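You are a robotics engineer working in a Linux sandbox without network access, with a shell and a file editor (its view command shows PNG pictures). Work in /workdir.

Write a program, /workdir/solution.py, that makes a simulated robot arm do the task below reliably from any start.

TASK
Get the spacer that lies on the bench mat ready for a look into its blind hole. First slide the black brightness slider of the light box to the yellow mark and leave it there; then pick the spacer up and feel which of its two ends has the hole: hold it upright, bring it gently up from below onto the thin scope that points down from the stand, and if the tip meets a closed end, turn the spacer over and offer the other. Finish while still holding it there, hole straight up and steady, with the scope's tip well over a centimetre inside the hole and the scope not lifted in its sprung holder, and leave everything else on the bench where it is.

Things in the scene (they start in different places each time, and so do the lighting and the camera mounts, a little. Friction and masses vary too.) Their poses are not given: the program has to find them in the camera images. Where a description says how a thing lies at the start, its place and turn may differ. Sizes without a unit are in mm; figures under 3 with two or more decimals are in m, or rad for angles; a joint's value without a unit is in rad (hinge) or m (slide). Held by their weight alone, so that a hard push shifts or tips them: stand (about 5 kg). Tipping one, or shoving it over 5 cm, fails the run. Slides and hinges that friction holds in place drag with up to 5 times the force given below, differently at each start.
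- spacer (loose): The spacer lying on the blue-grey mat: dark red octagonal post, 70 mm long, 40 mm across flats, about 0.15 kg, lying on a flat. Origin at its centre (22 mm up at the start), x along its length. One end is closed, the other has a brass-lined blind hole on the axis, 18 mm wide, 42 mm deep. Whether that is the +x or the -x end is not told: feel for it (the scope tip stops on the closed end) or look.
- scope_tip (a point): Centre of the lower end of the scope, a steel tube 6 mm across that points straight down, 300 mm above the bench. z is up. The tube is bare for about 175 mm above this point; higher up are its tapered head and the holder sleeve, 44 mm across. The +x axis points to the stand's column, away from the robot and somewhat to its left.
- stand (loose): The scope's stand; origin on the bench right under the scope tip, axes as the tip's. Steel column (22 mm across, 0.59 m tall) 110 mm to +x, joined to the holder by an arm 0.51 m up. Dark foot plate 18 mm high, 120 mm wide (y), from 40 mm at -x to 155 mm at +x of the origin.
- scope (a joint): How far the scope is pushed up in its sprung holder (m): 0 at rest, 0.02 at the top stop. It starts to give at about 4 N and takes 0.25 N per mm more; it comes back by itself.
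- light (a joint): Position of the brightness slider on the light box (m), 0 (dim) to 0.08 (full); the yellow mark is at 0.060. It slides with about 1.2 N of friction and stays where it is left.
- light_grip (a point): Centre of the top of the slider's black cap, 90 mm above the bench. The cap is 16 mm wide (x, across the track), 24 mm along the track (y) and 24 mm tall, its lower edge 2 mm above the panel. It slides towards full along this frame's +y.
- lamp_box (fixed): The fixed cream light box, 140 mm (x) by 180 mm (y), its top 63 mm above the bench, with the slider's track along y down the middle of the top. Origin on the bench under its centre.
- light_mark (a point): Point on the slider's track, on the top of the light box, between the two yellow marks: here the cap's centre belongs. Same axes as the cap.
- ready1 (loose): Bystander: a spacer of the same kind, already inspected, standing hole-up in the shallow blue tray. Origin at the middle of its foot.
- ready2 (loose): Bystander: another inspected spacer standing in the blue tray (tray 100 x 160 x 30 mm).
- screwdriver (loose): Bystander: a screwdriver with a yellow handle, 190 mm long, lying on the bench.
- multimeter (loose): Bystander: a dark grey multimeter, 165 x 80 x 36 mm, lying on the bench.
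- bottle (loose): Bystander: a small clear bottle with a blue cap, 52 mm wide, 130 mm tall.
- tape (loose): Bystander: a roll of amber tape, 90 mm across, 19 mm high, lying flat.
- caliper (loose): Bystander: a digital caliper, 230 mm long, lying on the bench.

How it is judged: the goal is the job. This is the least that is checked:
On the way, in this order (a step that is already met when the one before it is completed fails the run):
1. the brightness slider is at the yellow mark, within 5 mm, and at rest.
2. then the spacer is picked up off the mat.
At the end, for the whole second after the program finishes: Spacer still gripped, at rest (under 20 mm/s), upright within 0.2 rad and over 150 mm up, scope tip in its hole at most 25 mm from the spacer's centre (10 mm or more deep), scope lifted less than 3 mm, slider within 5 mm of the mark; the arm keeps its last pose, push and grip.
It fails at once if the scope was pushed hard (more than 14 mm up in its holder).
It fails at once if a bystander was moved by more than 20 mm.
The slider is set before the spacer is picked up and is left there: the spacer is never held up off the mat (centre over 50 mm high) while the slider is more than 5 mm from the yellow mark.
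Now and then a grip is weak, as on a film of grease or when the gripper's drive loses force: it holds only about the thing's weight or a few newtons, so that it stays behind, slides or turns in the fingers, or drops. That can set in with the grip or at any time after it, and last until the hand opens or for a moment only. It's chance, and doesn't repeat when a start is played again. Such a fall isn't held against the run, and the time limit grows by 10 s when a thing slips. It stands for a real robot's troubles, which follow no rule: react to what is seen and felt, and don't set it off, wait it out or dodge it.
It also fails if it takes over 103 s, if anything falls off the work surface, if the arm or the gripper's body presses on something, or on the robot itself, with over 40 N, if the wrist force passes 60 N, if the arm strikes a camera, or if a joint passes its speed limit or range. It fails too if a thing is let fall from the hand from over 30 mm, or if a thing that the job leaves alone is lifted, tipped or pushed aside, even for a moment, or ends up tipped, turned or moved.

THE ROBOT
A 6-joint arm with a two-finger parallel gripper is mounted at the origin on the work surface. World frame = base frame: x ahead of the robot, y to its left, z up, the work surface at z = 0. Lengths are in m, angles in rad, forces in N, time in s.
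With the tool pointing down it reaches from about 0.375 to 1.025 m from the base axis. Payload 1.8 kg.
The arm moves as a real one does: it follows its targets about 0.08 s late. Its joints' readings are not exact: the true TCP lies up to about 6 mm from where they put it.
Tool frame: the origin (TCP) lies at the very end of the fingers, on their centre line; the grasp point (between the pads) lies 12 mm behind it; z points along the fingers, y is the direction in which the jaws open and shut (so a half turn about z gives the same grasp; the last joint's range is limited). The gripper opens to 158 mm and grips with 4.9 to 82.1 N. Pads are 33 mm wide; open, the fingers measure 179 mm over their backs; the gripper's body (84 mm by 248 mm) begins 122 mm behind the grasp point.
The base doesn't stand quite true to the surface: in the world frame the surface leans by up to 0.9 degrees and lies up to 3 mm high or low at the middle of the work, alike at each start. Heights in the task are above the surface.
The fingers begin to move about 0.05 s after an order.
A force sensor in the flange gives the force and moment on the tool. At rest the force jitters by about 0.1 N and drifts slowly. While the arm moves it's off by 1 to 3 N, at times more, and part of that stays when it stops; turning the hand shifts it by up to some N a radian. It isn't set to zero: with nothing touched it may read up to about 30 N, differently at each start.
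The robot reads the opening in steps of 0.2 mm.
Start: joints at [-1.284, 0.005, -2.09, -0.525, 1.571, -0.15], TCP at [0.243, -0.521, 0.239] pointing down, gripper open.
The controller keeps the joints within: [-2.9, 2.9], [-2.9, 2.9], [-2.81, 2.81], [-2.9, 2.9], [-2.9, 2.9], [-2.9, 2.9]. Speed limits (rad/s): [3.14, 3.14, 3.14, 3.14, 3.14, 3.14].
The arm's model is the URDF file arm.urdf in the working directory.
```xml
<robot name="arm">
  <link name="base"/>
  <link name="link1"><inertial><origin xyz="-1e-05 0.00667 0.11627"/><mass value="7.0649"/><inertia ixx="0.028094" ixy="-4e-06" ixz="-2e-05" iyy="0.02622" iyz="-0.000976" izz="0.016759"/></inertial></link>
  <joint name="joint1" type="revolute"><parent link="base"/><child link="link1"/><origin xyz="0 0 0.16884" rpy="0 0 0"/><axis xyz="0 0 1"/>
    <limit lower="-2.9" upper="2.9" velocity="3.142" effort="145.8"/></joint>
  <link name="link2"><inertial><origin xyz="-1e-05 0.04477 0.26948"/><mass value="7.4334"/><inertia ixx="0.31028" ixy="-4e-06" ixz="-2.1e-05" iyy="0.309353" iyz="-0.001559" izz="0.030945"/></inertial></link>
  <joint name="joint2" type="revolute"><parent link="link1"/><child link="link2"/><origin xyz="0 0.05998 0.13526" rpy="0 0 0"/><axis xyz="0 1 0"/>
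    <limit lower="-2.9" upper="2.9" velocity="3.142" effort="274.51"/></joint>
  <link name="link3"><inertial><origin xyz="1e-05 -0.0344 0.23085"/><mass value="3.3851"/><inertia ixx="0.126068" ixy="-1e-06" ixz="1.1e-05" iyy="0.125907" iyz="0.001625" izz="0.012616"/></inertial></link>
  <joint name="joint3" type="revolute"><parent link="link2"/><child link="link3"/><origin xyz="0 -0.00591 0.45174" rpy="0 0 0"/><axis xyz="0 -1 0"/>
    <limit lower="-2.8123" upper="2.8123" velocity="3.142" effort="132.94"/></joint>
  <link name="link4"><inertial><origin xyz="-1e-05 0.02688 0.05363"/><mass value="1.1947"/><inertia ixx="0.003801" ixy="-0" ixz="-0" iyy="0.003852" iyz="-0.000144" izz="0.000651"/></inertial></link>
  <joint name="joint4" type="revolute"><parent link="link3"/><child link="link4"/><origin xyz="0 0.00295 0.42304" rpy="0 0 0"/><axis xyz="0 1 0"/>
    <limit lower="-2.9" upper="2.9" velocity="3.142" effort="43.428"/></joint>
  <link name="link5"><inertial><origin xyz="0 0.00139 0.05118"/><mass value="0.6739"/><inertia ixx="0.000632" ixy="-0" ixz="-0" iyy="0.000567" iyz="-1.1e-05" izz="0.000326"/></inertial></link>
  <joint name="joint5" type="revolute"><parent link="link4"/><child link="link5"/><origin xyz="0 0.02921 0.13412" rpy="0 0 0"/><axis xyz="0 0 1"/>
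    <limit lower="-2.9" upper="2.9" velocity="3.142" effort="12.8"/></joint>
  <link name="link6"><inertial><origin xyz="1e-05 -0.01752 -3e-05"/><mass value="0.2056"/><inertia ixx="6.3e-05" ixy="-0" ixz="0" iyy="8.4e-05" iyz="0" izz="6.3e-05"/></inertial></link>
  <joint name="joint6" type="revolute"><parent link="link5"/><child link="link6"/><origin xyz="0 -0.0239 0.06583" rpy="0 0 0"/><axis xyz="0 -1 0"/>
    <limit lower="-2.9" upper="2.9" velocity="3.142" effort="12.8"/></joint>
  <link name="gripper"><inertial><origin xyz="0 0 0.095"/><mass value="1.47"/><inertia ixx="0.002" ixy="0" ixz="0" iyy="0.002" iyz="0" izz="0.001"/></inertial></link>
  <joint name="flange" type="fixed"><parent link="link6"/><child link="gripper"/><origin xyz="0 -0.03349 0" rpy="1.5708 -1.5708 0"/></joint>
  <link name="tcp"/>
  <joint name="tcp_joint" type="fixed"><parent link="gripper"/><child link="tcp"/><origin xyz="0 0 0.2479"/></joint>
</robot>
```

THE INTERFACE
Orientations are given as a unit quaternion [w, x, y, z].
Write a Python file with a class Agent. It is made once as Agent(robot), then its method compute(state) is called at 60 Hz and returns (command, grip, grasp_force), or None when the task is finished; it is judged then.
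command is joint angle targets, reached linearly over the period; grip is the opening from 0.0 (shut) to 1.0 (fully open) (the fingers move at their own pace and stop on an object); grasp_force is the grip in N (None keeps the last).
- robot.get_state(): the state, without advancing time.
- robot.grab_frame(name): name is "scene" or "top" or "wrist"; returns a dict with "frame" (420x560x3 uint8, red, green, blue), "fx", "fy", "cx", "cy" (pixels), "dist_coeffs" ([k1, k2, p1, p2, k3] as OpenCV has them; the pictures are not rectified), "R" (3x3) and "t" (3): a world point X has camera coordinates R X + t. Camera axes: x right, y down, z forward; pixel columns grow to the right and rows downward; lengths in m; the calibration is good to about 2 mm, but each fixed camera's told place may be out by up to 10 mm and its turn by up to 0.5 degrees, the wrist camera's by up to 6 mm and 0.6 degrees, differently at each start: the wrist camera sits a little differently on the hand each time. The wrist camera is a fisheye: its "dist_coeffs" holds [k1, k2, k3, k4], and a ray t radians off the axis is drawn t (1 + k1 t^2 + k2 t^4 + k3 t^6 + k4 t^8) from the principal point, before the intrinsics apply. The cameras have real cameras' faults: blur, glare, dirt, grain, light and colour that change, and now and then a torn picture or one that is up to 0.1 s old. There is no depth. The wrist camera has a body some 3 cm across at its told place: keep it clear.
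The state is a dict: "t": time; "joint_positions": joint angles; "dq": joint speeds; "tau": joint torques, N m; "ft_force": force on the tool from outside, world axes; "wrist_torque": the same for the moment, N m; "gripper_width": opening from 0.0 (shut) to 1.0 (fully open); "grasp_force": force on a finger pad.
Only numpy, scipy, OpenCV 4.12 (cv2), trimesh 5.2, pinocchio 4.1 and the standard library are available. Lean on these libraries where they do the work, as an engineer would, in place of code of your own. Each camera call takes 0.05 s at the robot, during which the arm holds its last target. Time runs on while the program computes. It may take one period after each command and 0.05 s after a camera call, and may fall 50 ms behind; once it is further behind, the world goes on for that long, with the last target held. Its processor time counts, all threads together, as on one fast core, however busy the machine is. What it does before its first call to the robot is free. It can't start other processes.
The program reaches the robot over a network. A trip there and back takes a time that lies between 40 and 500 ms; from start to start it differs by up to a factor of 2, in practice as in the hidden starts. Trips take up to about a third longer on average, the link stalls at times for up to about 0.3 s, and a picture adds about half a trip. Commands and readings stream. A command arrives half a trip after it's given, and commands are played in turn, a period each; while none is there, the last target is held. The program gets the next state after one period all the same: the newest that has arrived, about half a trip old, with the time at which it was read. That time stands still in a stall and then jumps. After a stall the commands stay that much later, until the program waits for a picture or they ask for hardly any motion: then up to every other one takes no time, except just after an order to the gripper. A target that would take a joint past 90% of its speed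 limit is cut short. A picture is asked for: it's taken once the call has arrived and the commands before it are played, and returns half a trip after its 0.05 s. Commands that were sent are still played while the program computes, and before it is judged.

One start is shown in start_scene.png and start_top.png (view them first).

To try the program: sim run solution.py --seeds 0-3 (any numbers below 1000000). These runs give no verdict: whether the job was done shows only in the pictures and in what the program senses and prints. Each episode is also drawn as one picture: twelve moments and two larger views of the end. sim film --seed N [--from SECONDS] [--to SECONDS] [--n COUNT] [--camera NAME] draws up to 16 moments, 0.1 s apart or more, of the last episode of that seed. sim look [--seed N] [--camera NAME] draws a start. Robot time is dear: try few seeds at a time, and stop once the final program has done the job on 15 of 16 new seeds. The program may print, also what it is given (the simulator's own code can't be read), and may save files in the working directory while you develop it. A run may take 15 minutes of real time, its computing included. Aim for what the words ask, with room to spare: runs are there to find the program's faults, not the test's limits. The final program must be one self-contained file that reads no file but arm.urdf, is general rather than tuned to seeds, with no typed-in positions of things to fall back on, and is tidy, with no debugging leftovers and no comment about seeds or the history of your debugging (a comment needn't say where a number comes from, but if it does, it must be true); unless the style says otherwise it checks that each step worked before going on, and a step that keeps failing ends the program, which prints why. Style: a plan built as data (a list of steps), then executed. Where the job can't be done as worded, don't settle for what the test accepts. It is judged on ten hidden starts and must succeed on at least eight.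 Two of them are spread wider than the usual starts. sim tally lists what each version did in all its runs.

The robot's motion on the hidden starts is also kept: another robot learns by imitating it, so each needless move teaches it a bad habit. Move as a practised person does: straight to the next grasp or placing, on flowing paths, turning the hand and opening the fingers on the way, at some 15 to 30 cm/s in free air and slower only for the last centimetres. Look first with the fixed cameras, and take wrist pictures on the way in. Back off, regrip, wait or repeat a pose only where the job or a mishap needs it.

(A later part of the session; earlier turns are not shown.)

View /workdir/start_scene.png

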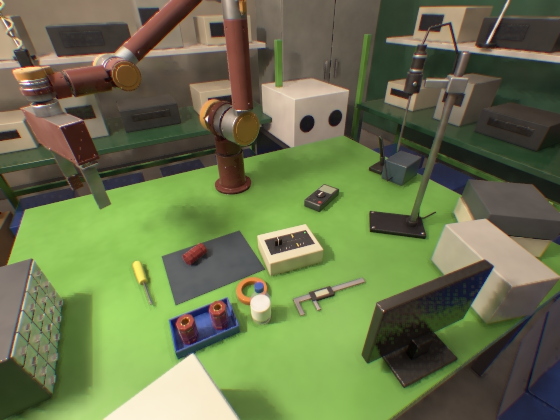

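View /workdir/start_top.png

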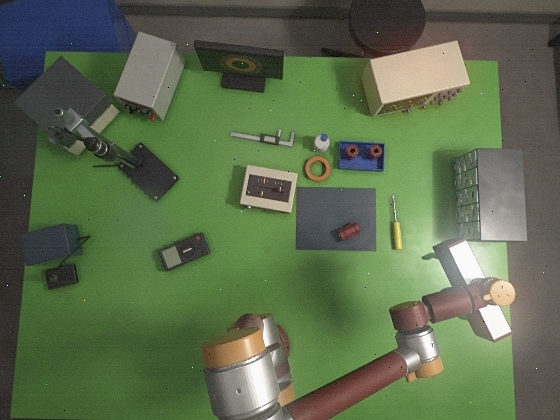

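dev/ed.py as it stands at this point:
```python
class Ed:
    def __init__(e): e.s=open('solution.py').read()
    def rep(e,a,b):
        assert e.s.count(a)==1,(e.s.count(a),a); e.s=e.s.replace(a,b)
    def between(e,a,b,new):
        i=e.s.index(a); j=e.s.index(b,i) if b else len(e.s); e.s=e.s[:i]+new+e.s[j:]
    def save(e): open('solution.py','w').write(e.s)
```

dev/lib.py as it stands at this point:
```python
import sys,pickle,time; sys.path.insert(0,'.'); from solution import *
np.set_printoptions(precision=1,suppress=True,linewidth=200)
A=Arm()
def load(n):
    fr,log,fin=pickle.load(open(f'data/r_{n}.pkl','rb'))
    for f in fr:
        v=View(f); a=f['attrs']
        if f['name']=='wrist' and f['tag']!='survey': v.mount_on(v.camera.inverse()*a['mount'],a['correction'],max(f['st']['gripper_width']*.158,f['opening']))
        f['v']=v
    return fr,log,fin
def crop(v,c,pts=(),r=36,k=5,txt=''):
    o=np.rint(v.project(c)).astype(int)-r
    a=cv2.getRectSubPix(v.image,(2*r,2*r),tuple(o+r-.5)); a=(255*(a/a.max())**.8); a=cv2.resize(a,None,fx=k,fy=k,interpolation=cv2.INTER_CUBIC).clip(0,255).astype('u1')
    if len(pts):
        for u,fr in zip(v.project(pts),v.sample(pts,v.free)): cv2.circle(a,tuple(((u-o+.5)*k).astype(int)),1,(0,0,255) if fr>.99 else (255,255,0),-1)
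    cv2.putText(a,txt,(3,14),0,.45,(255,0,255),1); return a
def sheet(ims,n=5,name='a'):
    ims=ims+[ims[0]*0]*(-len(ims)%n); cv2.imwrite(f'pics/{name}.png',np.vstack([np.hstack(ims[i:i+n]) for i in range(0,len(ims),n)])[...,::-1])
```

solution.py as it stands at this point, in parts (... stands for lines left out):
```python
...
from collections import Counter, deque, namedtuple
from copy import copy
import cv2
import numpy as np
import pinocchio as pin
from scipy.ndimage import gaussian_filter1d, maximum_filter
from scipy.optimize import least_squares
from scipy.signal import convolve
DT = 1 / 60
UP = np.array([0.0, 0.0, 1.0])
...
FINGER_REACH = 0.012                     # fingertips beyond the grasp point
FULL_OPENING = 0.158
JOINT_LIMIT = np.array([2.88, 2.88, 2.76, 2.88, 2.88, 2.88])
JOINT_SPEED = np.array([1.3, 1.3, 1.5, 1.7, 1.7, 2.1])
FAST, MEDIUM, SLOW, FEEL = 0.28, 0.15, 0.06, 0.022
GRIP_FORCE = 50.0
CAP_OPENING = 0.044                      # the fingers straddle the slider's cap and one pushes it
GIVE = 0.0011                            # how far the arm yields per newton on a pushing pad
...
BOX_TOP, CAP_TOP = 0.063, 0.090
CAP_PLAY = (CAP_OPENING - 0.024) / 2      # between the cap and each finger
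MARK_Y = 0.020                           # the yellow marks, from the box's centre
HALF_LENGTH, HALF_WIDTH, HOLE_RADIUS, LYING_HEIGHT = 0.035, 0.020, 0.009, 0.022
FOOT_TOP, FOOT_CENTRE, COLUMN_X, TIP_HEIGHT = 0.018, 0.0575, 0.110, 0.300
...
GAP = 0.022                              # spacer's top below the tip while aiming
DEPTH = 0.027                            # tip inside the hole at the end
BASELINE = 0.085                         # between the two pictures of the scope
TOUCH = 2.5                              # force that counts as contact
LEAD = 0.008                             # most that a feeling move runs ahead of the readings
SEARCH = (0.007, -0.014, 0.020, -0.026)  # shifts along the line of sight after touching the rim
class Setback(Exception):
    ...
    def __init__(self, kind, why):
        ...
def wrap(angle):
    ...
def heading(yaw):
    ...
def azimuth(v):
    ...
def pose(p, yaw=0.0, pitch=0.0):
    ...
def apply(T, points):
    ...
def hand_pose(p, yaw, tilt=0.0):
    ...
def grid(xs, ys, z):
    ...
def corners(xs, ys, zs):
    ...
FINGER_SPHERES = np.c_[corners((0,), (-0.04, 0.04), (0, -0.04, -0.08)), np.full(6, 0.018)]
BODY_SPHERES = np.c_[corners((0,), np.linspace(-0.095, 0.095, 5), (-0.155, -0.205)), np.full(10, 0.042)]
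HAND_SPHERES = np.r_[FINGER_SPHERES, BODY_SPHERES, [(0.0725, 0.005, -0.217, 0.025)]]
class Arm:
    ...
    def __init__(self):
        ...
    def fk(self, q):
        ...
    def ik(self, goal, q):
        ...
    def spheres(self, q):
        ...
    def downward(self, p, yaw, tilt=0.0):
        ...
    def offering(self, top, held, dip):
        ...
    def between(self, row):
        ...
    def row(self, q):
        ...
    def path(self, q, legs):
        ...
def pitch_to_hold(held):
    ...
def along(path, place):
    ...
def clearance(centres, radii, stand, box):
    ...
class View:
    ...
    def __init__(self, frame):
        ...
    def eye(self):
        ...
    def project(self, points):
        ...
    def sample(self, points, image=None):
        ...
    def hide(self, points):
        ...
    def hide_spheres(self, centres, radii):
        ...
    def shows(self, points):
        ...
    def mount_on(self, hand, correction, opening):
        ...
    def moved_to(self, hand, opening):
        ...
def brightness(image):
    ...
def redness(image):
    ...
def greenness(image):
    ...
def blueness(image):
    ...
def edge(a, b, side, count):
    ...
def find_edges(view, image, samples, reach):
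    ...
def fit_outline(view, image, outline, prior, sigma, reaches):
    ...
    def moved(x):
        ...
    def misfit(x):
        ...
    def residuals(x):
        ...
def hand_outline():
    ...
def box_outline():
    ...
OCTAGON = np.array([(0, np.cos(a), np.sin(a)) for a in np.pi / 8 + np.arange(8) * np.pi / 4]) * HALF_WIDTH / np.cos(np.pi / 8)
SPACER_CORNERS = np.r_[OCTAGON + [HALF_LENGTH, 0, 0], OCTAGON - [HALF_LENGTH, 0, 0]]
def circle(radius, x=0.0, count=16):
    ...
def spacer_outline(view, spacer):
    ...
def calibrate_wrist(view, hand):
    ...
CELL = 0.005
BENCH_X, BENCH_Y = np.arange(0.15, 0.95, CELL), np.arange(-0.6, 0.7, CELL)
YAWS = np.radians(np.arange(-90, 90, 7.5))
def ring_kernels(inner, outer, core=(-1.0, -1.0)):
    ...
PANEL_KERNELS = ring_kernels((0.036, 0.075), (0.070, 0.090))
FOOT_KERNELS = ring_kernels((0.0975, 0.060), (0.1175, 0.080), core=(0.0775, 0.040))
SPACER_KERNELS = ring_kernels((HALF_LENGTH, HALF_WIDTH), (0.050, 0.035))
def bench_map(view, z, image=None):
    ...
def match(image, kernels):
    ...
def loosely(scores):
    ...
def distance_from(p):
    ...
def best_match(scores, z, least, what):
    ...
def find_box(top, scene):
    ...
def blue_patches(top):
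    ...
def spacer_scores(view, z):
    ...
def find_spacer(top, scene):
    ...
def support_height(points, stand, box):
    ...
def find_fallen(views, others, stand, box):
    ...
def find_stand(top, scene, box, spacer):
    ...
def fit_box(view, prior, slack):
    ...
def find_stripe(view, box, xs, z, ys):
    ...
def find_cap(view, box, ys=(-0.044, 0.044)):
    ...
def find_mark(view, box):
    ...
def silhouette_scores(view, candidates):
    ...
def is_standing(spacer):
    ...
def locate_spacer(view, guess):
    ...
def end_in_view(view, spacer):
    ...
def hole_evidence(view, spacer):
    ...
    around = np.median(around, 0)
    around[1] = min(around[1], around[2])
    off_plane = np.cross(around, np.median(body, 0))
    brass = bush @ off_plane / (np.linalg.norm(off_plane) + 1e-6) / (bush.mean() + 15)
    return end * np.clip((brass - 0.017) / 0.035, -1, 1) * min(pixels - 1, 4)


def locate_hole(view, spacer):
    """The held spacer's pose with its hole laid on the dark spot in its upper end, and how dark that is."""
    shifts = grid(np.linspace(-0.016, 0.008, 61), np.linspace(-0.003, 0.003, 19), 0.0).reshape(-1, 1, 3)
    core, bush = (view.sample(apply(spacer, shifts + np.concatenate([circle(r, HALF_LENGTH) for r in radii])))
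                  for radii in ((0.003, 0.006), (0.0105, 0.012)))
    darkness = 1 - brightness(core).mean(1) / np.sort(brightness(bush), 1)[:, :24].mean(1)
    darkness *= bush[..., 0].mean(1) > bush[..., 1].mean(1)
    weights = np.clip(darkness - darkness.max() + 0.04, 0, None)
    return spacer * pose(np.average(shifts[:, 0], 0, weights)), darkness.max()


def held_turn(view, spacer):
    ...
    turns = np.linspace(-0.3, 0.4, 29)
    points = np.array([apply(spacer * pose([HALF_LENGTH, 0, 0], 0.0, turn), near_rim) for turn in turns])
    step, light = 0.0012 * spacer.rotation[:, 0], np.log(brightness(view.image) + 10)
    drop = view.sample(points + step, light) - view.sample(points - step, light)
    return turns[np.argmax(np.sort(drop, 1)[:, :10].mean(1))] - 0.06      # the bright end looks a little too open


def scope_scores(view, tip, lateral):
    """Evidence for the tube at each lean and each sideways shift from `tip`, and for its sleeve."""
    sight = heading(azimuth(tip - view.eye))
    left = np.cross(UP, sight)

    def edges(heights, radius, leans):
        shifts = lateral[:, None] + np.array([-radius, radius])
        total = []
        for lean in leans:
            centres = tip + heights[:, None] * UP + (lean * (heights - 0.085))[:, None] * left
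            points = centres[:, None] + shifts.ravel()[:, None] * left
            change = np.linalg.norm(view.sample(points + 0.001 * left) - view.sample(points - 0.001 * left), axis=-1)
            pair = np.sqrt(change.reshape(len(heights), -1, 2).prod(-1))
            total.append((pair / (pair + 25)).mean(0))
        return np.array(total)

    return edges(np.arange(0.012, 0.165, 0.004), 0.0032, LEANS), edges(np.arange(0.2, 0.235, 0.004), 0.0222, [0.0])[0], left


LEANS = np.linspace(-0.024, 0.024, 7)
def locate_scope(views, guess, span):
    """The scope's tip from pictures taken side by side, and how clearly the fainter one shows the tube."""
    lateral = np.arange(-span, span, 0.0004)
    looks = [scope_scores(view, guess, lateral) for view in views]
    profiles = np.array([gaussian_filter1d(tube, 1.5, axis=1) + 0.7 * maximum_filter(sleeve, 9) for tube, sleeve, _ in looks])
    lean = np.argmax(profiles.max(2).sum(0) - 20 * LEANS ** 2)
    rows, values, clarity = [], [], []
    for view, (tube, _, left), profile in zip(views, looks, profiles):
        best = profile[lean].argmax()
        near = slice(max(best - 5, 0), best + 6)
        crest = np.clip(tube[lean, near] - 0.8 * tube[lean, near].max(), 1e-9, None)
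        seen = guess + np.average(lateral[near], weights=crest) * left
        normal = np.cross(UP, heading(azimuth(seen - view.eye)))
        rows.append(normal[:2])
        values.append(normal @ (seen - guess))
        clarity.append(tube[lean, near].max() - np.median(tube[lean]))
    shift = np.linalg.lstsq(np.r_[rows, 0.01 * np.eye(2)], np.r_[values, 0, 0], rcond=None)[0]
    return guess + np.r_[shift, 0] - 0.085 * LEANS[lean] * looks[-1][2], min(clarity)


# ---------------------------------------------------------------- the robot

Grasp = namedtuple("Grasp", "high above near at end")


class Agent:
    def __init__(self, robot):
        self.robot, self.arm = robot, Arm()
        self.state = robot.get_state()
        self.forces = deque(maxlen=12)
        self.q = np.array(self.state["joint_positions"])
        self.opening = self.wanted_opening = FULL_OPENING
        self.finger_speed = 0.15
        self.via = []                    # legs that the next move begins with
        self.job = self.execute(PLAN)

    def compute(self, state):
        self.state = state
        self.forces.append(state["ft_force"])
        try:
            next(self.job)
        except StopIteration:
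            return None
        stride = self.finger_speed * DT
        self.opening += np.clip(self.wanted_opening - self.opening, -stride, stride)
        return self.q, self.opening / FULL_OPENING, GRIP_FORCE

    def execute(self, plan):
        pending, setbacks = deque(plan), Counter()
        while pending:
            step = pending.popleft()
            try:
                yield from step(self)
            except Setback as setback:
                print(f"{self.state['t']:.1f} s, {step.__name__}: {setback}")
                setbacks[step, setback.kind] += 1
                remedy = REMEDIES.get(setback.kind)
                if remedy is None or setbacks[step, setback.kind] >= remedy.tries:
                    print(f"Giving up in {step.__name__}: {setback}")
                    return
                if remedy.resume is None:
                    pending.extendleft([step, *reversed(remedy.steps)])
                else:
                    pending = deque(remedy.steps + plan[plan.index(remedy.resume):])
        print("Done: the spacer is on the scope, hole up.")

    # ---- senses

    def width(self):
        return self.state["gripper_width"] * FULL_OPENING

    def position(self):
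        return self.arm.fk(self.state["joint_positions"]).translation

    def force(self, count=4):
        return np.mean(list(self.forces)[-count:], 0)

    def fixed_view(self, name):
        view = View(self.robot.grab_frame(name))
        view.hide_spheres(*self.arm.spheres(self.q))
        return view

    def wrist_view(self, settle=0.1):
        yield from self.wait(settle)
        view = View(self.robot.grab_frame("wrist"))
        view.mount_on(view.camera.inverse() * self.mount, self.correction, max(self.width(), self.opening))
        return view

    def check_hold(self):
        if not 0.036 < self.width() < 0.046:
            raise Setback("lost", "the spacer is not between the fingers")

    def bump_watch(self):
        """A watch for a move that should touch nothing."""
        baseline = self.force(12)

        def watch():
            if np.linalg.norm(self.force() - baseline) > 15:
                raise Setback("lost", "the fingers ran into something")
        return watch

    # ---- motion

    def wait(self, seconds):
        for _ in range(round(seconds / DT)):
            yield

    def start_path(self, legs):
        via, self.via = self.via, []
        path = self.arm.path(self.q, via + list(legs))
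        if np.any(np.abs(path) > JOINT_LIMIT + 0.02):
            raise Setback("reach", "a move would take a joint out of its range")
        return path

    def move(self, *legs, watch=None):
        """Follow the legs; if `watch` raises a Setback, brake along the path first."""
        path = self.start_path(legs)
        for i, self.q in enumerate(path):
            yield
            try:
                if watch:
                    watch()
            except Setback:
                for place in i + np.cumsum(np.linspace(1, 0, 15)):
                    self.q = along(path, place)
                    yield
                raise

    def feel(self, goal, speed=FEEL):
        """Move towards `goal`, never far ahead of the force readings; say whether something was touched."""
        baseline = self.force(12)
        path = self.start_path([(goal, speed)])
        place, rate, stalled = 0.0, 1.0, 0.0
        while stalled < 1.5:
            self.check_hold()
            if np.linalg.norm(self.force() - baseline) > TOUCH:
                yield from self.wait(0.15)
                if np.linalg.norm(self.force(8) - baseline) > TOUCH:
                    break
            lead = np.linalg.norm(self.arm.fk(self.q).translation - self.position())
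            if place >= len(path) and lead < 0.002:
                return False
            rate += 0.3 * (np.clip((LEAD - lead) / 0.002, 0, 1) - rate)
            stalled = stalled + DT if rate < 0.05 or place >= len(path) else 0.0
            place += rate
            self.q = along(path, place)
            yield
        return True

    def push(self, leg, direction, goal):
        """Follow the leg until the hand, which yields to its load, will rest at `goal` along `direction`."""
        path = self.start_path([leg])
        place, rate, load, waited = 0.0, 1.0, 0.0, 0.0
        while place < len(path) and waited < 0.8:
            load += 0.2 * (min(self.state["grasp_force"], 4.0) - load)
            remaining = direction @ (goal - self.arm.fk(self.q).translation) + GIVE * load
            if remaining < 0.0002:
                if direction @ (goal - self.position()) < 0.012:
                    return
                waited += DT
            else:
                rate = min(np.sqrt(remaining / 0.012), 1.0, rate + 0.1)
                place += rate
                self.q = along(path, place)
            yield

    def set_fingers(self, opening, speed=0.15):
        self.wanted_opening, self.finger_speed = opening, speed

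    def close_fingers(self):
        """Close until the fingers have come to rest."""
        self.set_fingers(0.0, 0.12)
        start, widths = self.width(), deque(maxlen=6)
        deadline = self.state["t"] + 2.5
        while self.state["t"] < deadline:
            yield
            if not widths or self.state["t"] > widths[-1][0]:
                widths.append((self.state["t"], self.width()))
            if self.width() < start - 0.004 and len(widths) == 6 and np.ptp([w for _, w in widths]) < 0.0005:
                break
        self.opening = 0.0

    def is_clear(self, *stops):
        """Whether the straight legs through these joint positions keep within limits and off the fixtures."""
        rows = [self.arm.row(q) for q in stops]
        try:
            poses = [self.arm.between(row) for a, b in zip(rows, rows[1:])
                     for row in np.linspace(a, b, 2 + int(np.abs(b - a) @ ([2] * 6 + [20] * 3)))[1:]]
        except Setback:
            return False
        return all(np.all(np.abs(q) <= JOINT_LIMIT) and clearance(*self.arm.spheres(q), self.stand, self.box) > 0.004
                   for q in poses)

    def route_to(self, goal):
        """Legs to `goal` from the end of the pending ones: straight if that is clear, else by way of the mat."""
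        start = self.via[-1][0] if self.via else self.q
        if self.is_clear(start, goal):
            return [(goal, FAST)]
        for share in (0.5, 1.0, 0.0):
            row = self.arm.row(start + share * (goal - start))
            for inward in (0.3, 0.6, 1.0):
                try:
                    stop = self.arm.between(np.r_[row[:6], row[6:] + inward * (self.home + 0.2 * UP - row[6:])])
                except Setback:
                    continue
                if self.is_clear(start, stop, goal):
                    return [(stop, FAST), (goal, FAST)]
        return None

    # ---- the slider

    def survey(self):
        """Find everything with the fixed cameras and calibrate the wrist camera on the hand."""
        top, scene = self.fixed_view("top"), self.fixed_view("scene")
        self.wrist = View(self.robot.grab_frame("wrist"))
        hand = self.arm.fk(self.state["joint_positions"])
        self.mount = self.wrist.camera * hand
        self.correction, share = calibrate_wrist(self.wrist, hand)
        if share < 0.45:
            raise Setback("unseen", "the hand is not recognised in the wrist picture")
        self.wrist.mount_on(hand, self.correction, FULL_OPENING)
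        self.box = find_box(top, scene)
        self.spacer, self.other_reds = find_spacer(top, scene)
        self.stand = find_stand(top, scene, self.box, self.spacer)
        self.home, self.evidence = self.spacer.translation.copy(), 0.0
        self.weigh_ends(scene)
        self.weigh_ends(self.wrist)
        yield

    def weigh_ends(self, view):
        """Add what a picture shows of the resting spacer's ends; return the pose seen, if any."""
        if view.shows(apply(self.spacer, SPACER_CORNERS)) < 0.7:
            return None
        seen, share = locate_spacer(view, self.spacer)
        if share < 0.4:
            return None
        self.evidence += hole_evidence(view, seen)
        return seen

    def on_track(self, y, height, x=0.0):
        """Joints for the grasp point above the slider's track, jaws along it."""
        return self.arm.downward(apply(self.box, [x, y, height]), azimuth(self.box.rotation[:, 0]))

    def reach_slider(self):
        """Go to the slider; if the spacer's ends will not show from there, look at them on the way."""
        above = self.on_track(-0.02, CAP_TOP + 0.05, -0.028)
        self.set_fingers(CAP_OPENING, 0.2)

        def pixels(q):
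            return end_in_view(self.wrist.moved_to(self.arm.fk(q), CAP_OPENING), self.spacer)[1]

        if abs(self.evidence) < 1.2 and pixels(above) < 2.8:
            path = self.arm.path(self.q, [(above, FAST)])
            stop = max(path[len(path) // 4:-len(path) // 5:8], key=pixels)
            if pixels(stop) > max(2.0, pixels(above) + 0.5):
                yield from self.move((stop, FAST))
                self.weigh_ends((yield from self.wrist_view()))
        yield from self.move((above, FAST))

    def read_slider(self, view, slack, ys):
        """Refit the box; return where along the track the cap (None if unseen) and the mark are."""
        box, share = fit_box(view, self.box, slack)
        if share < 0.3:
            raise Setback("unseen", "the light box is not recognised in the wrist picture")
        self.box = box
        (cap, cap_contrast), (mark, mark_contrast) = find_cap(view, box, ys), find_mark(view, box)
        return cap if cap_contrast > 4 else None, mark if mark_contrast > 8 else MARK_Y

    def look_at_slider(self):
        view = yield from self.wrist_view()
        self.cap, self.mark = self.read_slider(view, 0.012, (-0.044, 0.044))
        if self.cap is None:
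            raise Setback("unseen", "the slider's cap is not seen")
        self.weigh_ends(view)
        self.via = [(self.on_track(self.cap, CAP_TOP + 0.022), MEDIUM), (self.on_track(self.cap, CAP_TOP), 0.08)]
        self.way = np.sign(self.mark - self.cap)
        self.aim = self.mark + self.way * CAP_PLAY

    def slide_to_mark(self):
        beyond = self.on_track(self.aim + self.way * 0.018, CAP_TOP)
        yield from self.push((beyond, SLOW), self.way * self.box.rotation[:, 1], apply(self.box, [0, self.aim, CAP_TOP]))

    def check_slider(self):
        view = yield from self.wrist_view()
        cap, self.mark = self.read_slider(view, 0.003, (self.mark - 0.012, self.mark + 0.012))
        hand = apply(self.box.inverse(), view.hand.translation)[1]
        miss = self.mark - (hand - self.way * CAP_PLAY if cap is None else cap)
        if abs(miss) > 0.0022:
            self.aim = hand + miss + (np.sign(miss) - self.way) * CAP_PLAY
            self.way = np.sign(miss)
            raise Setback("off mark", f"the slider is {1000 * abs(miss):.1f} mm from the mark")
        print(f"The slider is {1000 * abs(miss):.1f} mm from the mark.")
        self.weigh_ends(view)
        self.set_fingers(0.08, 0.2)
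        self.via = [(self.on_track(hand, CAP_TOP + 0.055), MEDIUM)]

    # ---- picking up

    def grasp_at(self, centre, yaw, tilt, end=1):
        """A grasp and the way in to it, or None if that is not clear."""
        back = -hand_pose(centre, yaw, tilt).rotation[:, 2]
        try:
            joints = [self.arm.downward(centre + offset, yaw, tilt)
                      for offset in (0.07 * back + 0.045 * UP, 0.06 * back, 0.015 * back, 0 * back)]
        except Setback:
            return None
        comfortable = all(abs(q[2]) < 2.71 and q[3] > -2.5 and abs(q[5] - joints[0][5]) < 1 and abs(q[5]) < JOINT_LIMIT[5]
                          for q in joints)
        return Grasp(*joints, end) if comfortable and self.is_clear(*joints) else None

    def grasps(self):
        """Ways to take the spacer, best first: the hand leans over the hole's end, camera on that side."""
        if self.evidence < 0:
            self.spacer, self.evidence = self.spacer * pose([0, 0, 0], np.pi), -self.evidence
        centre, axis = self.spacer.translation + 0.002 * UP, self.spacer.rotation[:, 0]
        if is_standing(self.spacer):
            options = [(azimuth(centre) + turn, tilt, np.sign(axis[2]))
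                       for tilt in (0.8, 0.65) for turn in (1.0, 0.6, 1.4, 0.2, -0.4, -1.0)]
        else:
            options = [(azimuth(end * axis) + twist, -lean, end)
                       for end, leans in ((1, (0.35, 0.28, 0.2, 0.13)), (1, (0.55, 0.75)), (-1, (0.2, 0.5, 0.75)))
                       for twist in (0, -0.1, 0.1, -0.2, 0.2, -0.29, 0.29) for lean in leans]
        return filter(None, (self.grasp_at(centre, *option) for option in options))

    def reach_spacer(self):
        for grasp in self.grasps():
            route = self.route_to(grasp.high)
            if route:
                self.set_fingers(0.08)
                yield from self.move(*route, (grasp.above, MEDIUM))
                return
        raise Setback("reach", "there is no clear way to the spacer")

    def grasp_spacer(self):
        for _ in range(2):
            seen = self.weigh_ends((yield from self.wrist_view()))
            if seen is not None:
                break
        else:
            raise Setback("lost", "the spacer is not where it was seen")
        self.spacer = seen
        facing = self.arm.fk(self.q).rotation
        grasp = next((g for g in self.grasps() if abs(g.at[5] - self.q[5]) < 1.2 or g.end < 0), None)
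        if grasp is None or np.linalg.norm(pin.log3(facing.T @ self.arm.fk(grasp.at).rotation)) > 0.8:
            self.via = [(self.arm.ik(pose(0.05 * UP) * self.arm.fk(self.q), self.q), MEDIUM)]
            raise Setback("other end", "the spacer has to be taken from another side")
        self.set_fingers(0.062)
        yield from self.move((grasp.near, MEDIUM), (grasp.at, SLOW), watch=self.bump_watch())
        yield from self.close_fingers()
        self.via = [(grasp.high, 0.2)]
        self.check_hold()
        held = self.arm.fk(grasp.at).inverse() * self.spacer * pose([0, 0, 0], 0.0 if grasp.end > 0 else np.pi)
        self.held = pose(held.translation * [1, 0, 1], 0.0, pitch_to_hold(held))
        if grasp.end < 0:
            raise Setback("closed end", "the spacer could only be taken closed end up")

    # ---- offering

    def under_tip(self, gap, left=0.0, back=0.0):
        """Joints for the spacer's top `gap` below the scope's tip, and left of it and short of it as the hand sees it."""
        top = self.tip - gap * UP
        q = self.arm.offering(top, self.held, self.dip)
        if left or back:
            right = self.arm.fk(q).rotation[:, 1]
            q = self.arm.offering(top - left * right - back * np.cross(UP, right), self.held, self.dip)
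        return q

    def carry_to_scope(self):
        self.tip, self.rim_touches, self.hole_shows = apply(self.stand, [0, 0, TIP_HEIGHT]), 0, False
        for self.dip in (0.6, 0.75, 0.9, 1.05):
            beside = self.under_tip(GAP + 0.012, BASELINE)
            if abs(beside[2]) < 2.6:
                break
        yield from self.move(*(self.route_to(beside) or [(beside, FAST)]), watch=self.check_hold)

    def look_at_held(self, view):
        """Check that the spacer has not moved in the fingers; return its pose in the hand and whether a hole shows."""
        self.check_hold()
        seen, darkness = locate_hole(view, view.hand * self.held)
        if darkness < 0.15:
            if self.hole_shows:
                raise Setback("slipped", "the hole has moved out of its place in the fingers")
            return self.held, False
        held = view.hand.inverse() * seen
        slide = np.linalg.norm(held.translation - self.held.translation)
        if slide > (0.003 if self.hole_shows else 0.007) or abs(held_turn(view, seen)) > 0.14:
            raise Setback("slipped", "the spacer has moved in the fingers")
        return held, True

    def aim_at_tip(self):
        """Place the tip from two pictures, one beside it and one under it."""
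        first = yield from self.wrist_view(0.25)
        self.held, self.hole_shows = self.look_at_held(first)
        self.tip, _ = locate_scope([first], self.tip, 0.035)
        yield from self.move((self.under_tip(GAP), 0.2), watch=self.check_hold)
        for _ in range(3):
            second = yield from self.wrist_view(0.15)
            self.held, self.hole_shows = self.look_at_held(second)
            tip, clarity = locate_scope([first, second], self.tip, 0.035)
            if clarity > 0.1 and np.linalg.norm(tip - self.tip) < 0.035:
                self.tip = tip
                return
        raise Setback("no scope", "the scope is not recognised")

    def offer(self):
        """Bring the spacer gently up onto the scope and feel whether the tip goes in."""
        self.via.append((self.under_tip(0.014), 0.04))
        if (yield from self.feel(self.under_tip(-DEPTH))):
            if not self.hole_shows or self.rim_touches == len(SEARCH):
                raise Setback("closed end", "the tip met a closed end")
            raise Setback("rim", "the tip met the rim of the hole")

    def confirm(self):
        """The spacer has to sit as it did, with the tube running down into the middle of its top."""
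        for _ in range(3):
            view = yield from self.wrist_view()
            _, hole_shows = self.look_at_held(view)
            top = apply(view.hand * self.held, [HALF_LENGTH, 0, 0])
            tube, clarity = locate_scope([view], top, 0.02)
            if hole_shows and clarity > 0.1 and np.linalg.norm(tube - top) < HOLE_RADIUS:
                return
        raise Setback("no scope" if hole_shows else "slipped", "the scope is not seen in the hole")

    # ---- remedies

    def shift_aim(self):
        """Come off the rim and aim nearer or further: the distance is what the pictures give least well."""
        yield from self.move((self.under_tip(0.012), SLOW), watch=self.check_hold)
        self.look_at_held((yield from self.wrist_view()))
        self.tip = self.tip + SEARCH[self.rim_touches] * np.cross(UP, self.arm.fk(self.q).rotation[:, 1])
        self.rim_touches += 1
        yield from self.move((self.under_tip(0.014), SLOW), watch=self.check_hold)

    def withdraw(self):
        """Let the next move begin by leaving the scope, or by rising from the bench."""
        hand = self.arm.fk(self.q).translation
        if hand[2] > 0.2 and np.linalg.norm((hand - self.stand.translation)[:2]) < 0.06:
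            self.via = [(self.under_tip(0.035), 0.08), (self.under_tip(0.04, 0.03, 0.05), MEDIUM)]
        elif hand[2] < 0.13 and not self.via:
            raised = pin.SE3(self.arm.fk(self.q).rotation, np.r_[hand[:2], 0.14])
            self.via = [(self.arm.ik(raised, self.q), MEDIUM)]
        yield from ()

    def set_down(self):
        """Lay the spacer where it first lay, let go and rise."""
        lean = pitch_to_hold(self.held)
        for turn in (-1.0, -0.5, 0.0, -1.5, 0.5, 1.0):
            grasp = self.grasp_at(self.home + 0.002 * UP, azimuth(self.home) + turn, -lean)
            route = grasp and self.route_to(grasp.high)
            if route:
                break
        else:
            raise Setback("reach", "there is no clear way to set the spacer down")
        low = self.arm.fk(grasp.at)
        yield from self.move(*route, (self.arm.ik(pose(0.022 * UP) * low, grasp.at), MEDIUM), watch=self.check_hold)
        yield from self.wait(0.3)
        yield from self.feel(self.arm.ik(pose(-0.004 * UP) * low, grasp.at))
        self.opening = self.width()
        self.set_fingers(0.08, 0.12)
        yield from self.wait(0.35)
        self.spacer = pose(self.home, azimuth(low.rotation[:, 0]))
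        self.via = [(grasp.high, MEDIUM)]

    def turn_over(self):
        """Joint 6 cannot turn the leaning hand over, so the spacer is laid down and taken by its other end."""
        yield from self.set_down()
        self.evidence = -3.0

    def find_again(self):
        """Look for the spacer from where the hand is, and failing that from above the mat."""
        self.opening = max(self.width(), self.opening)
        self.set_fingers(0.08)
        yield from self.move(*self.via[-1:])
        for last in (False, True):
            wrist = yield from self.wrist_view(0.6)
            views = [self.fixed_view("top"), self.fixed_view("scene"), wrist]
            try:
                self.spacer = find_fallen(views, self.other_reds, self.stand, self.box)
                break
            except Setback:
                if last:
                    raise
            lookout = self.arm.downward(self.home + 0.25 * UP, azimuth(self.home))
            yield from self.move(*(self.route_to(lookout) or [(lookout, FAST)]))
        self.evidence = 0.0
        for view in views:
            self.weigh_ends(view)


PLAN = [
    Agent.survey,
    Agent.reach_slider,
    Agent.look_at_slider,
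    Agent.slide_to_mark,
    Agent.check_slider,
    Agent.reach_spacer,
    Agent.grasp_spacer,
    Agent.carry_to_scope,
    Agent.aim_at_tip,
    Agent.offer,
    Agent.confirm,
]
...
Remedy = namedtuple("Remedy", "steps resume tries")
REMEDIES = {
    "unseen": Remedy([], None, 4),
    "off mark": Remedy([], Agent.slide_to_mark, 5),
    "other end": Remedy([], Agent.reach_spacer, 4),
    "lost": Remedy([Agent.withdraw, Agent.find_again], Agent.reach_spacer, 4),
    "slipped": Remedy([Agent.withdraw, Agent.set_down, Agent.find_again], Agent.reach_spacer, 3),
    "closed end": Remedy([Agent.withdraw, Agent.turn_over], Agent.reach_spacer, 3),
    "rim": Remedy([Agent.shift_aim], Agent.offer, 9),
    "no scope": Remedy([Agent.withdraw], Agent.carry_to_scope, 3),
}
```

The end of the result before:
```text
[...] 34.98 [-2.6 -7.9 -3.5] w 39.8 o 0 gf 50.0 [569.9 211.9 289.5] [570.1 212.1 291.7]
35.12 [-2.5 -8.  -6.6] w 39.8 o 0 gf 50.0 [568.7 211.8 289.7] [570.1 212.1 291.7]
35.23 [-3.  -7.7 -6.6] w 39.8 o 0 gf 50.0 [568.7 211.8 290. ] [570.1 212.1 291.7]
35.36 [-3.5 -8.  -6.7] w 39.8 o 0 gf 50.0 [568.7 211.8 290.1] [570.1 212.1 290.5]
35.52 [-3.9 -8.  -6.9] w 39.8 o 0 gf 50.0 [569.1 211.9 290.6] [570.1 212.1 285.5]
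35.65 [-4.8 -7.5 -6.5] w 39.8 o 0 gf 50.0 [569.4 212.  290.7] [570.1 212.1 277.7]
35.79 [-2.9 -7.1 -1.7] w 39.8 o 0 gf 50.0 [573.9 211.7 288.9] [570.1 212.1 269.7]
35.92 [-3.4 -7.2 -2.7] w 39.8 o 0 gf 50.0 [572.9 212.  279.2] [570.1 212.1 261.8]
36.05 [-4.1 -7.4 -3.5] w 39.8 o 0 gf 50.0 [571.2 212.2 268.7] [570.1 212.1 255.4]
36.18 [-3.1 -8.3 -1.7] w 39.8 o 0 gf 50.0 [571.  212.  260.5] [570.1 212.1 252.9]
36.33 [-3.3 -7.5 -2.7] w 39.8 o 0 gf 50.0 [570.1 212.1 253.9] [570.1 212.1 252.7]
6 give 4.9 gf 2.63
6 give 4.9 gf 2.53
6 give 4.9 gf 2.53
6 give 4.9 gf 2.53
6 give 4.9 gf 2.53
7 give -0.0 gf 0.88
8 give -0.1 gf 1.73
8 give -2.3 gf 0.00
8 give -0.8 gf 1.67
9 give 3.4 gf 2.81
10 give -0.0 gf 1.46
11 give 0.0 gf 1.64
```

```bash
cd /workdir; cat > dev/p5.py <<'E'
from ed import Ed
e=Ed()
e.between("def locate_hole","def scope_scores",'''RIM = np.concatenate([np.linspace(a, b, 7)[1:-1] for a, b in zip(OCTAGON, np.roll(OCTAGON, 1, 0))])
NEAR_RIM, FAR_RIM = RIM[RIM[:, 2] < -0.01], RIM[RIM[:, 2] > 0.01]


def step_across(view, image, points, across):
    """The change of an image across each row of edge points, leaving out the strongest third of the row."""
    change = view.sample(points + across, image) - view.sample(points - across, image)
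    return np.sort(change, 1)[:, :10].mean(1)


def hole_darkness(view, spacer, shifts):
    """For each shift of the spacer, how much darker its hole is than the brass round it."""
    core, bush = (view.sample(apply(spacer, shifts[:, None] + np.concatenate([circle(r, HALF_LENGTH) for r in radii])))
                  for radii in ((0.003, 0.006), (0.0105, 0.012)))
    darkness = 1 - brightness(core).mean(1) / np.sort(brightness(bush), 1)[:, :24].mean(1)
    return darkness * (bush[..., 0].mean(1) > 0.97 * bush[..., 1].mean(1))


def locate_held(view, spacer):
    """The pose of the upright spacer in the hand, whether a hole shows in its top, and how far it has turned.

    Its rims say how high it sits, the hole where exactly, and how open the top looks gives the turn.
    """
    light, up = np.log(brightness(view.image) + 10), 0.0015 * spacer.rotation[:, 0]
    end = np.array([HALF_LENGTH, 0, 0])
    slides = np.arange(-0.026, 0.026, 0.0005)[:, None] * [1, 0, 0]
    bottom = step_across(view, light, apply(spacer, slides[:, None] + NEAR_RIM - end), -up)
    front = step_across(view, light, apply(spacer, slides[:, None] + NEAR_RIM + end), up)
    back = step_across(view, redness(view.image), apply(spacer, slides[:, None] + FAR_RIM + end), -2 * up)
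    score = sum(np.sqrt(np.clip(cue, 0, None)) for cue in (bottom, front, back, hole_darkness(view, spacer, slides)))
    spacer = spacer * pose(slides[gaussian_filter1d(score, 2).argmax()])

    shifts = grid(np.linspace(-0.003, 0.003, 21), np.linspace(-0.003, 0.003, 21), 0.0).reshape(-1, 3)
    darkness = hole_darkness(view, spacer, shifts)
    if darkness.max() < 0.15:
        return spacer, False, 0.0
    spacer = spacer * pose(np.average(shifts, 0, np.clip(darkness - darkness.max() + 0.04, 0, None)))
    turns = np.linspace(-0.3, 0.4, 29)
    front = step_across(view, light, np.array([apply(spacer * pose(end, 0.0, a), NEAR_RIM) for a in turns]), up)
    return spacer, True, turns[front.argmax()] - 0.06      # the bright top looks a little too open


''')
e.save()
E
python3 dev/p5.py
cat > dev/t13.py <<'E'
from lib import *
ims=[];G=[]
for n in map(int,sys.argv[1:]):
    fr,log,fin=load(n); last=None
    for f in fr:
        v=f['v']
        if f['tag']=='grasp_spacer': last=f; out=None
        if f['tag'] in('aim_at_tip','confirm','shift_aim'):
            H=f['attrs']['held']; T,h,turn=locate_held(v,v.hand*H); t=(v.hand.inverse()*T).translation*1000
            print(n,f['tag'],round(f['st']['t']),t,h,round(turn,2))
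            if last is not None:
                G.append((n,last['v'],last['attrs']['spacer'],f['attrs']['spacer']*pose((H.inverse()*v.hand.inverse()*T).translation*[1,0,0]))); last=None
                ims.append(crop(v,T.translation,apply(T,np.r_[circle(.009,.035,8),NEAR_RIM[::2]-[.035,0,0],RIM[::3]+[.035,0,0]]),r=32,k=4,txt=str(n)))
sheet(ims,7); pickle.dump(G,open('data/G.pkl','wb'))
E
python3 dev/t13.py 0 1 2 3 4 5 7 8 9 10 11
```

View /workdir/pics/a.png

```text
0 aim_at_tip 15 [ 0.6 -0.   1.9] True 0.01
0 aim_at_tip 16 [ 0.5 -0.   1.9] True -0.01
0 confirm 19 [0.7 0.1 2.3] True 0.01
1 aim_at_tip 18 [ 1.9 -1.   1.4] True -0.04
1 aim_at_tip 19 [ 1.9 -1.1  1.4] True -0.01
1 confirm 23 [ 1.8 -1.1  2.8] True 0.01
2 aim_at_tip 15 [0.5 0.1 1.9] True 0.01
2 aim_at_tip 16 [ 0.6 -0.   1.9] True 0.01
2 confirm 20 [ 0.9 -0.   1.8] True 0.06
3 aim_at_tip 17 [2.7 0.  1.1] True -0.04
3 aim_at_tip 18 [ 2.7 -0.   1.2] True -0.04
3 confirm 22 [ 2.9 -0.1  1.1] True -0.01
4 aim_at_tip 17 [ 1.1 -0.2  1.7] True 0.01
4 aim_at_tip 19 [ 1.2 -0.3  1.7] True 0.04
4 confirm 22 [ 1.6 -0.2  1.5] True 0.01
5 aim_at_tip 15 [ 2.2 -0.3  1.3] True -0.01
5 aim_at_tip 16 [ 2.3 -0.3  1.3] True 0.01
5 confirm 20 [ 2.7 -1.   1.1] True 0.04
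7 aim_at_tip 15 [ 2.1 -0.3  1.4] True -0.01
7 aim_at_tip 16 [ 2.  -0.3  1.4] True -0.04
7 confirm 19 [ 2.1 -0.2  1.4] True -0.01
8 aim_at_tip 16 [11.3 -0.6 -2. ] True 0.01
8 aim_at_tip 17 [11.3 -0.7 -2. ] True 0.01
8 confirm 21 [11.5 -0.5 -2.1] True 0.04
8 confirm 21 [11.5 -0.6 -2.1] True 0.04
8 confirm 22 [11.5 -0.7 -2.1] True 0.04
8 aim_at_tip 38 [0.8 0.5 1.8] True -0.01
8 aim_at_tip 39 [0.8 0.5 1.8] True -0.01
8 confirm 43 [1.  0.4 1.8] True 0.01
9 aim_at_tip 25 [0.7 0.2 1.9] True -0.06
9 aim_at_tip 26 [ 0.8 -0.1  1.8] True -0.04
9 confirm 29 [ 0.6 -0.1  1.9] True -0.04
10 aim_at_tip 14 [22.8 -0.4 -6.2] True -0.01
10 aim_at_tip 16 [23.1 -0.2 -6.3] True 0.04
10 aim_at_tip 31 [16.9  0.4 -4.1] True -0.01
10 aim_at_tip 32 [17.4  0.6 -4.2] True 0.04
10 shift_aim 36 [17.5  1.  -4.3] True 0.04
10 aim_at_tip 52 [14.7 -1.  -3.2] True 0.01
10 aim_at_tip 53 [14.9 -0.5 -3.3] True 0.01
10 aim_at_tip 68 [14.6 -0.1 -3.2] True 0.01
10 aim_at_tip 69 [14.7  0.5 -3.2] True 0.01
11 aim_at_tip 14 [23.7  0.  -6.5] False 0.0
11 aim_at_tip 16 [23.7  0.  -6.5] False 0.0
11 aim_at_tip 44 [22.8  0.  -6.2] False 0.0
11 aim_at_tip 45 [22.3  0.  -6. ] False 0.0
11 aim_at_tip 74 [ 8.7 -1.3 -1. ] True 0.01
```

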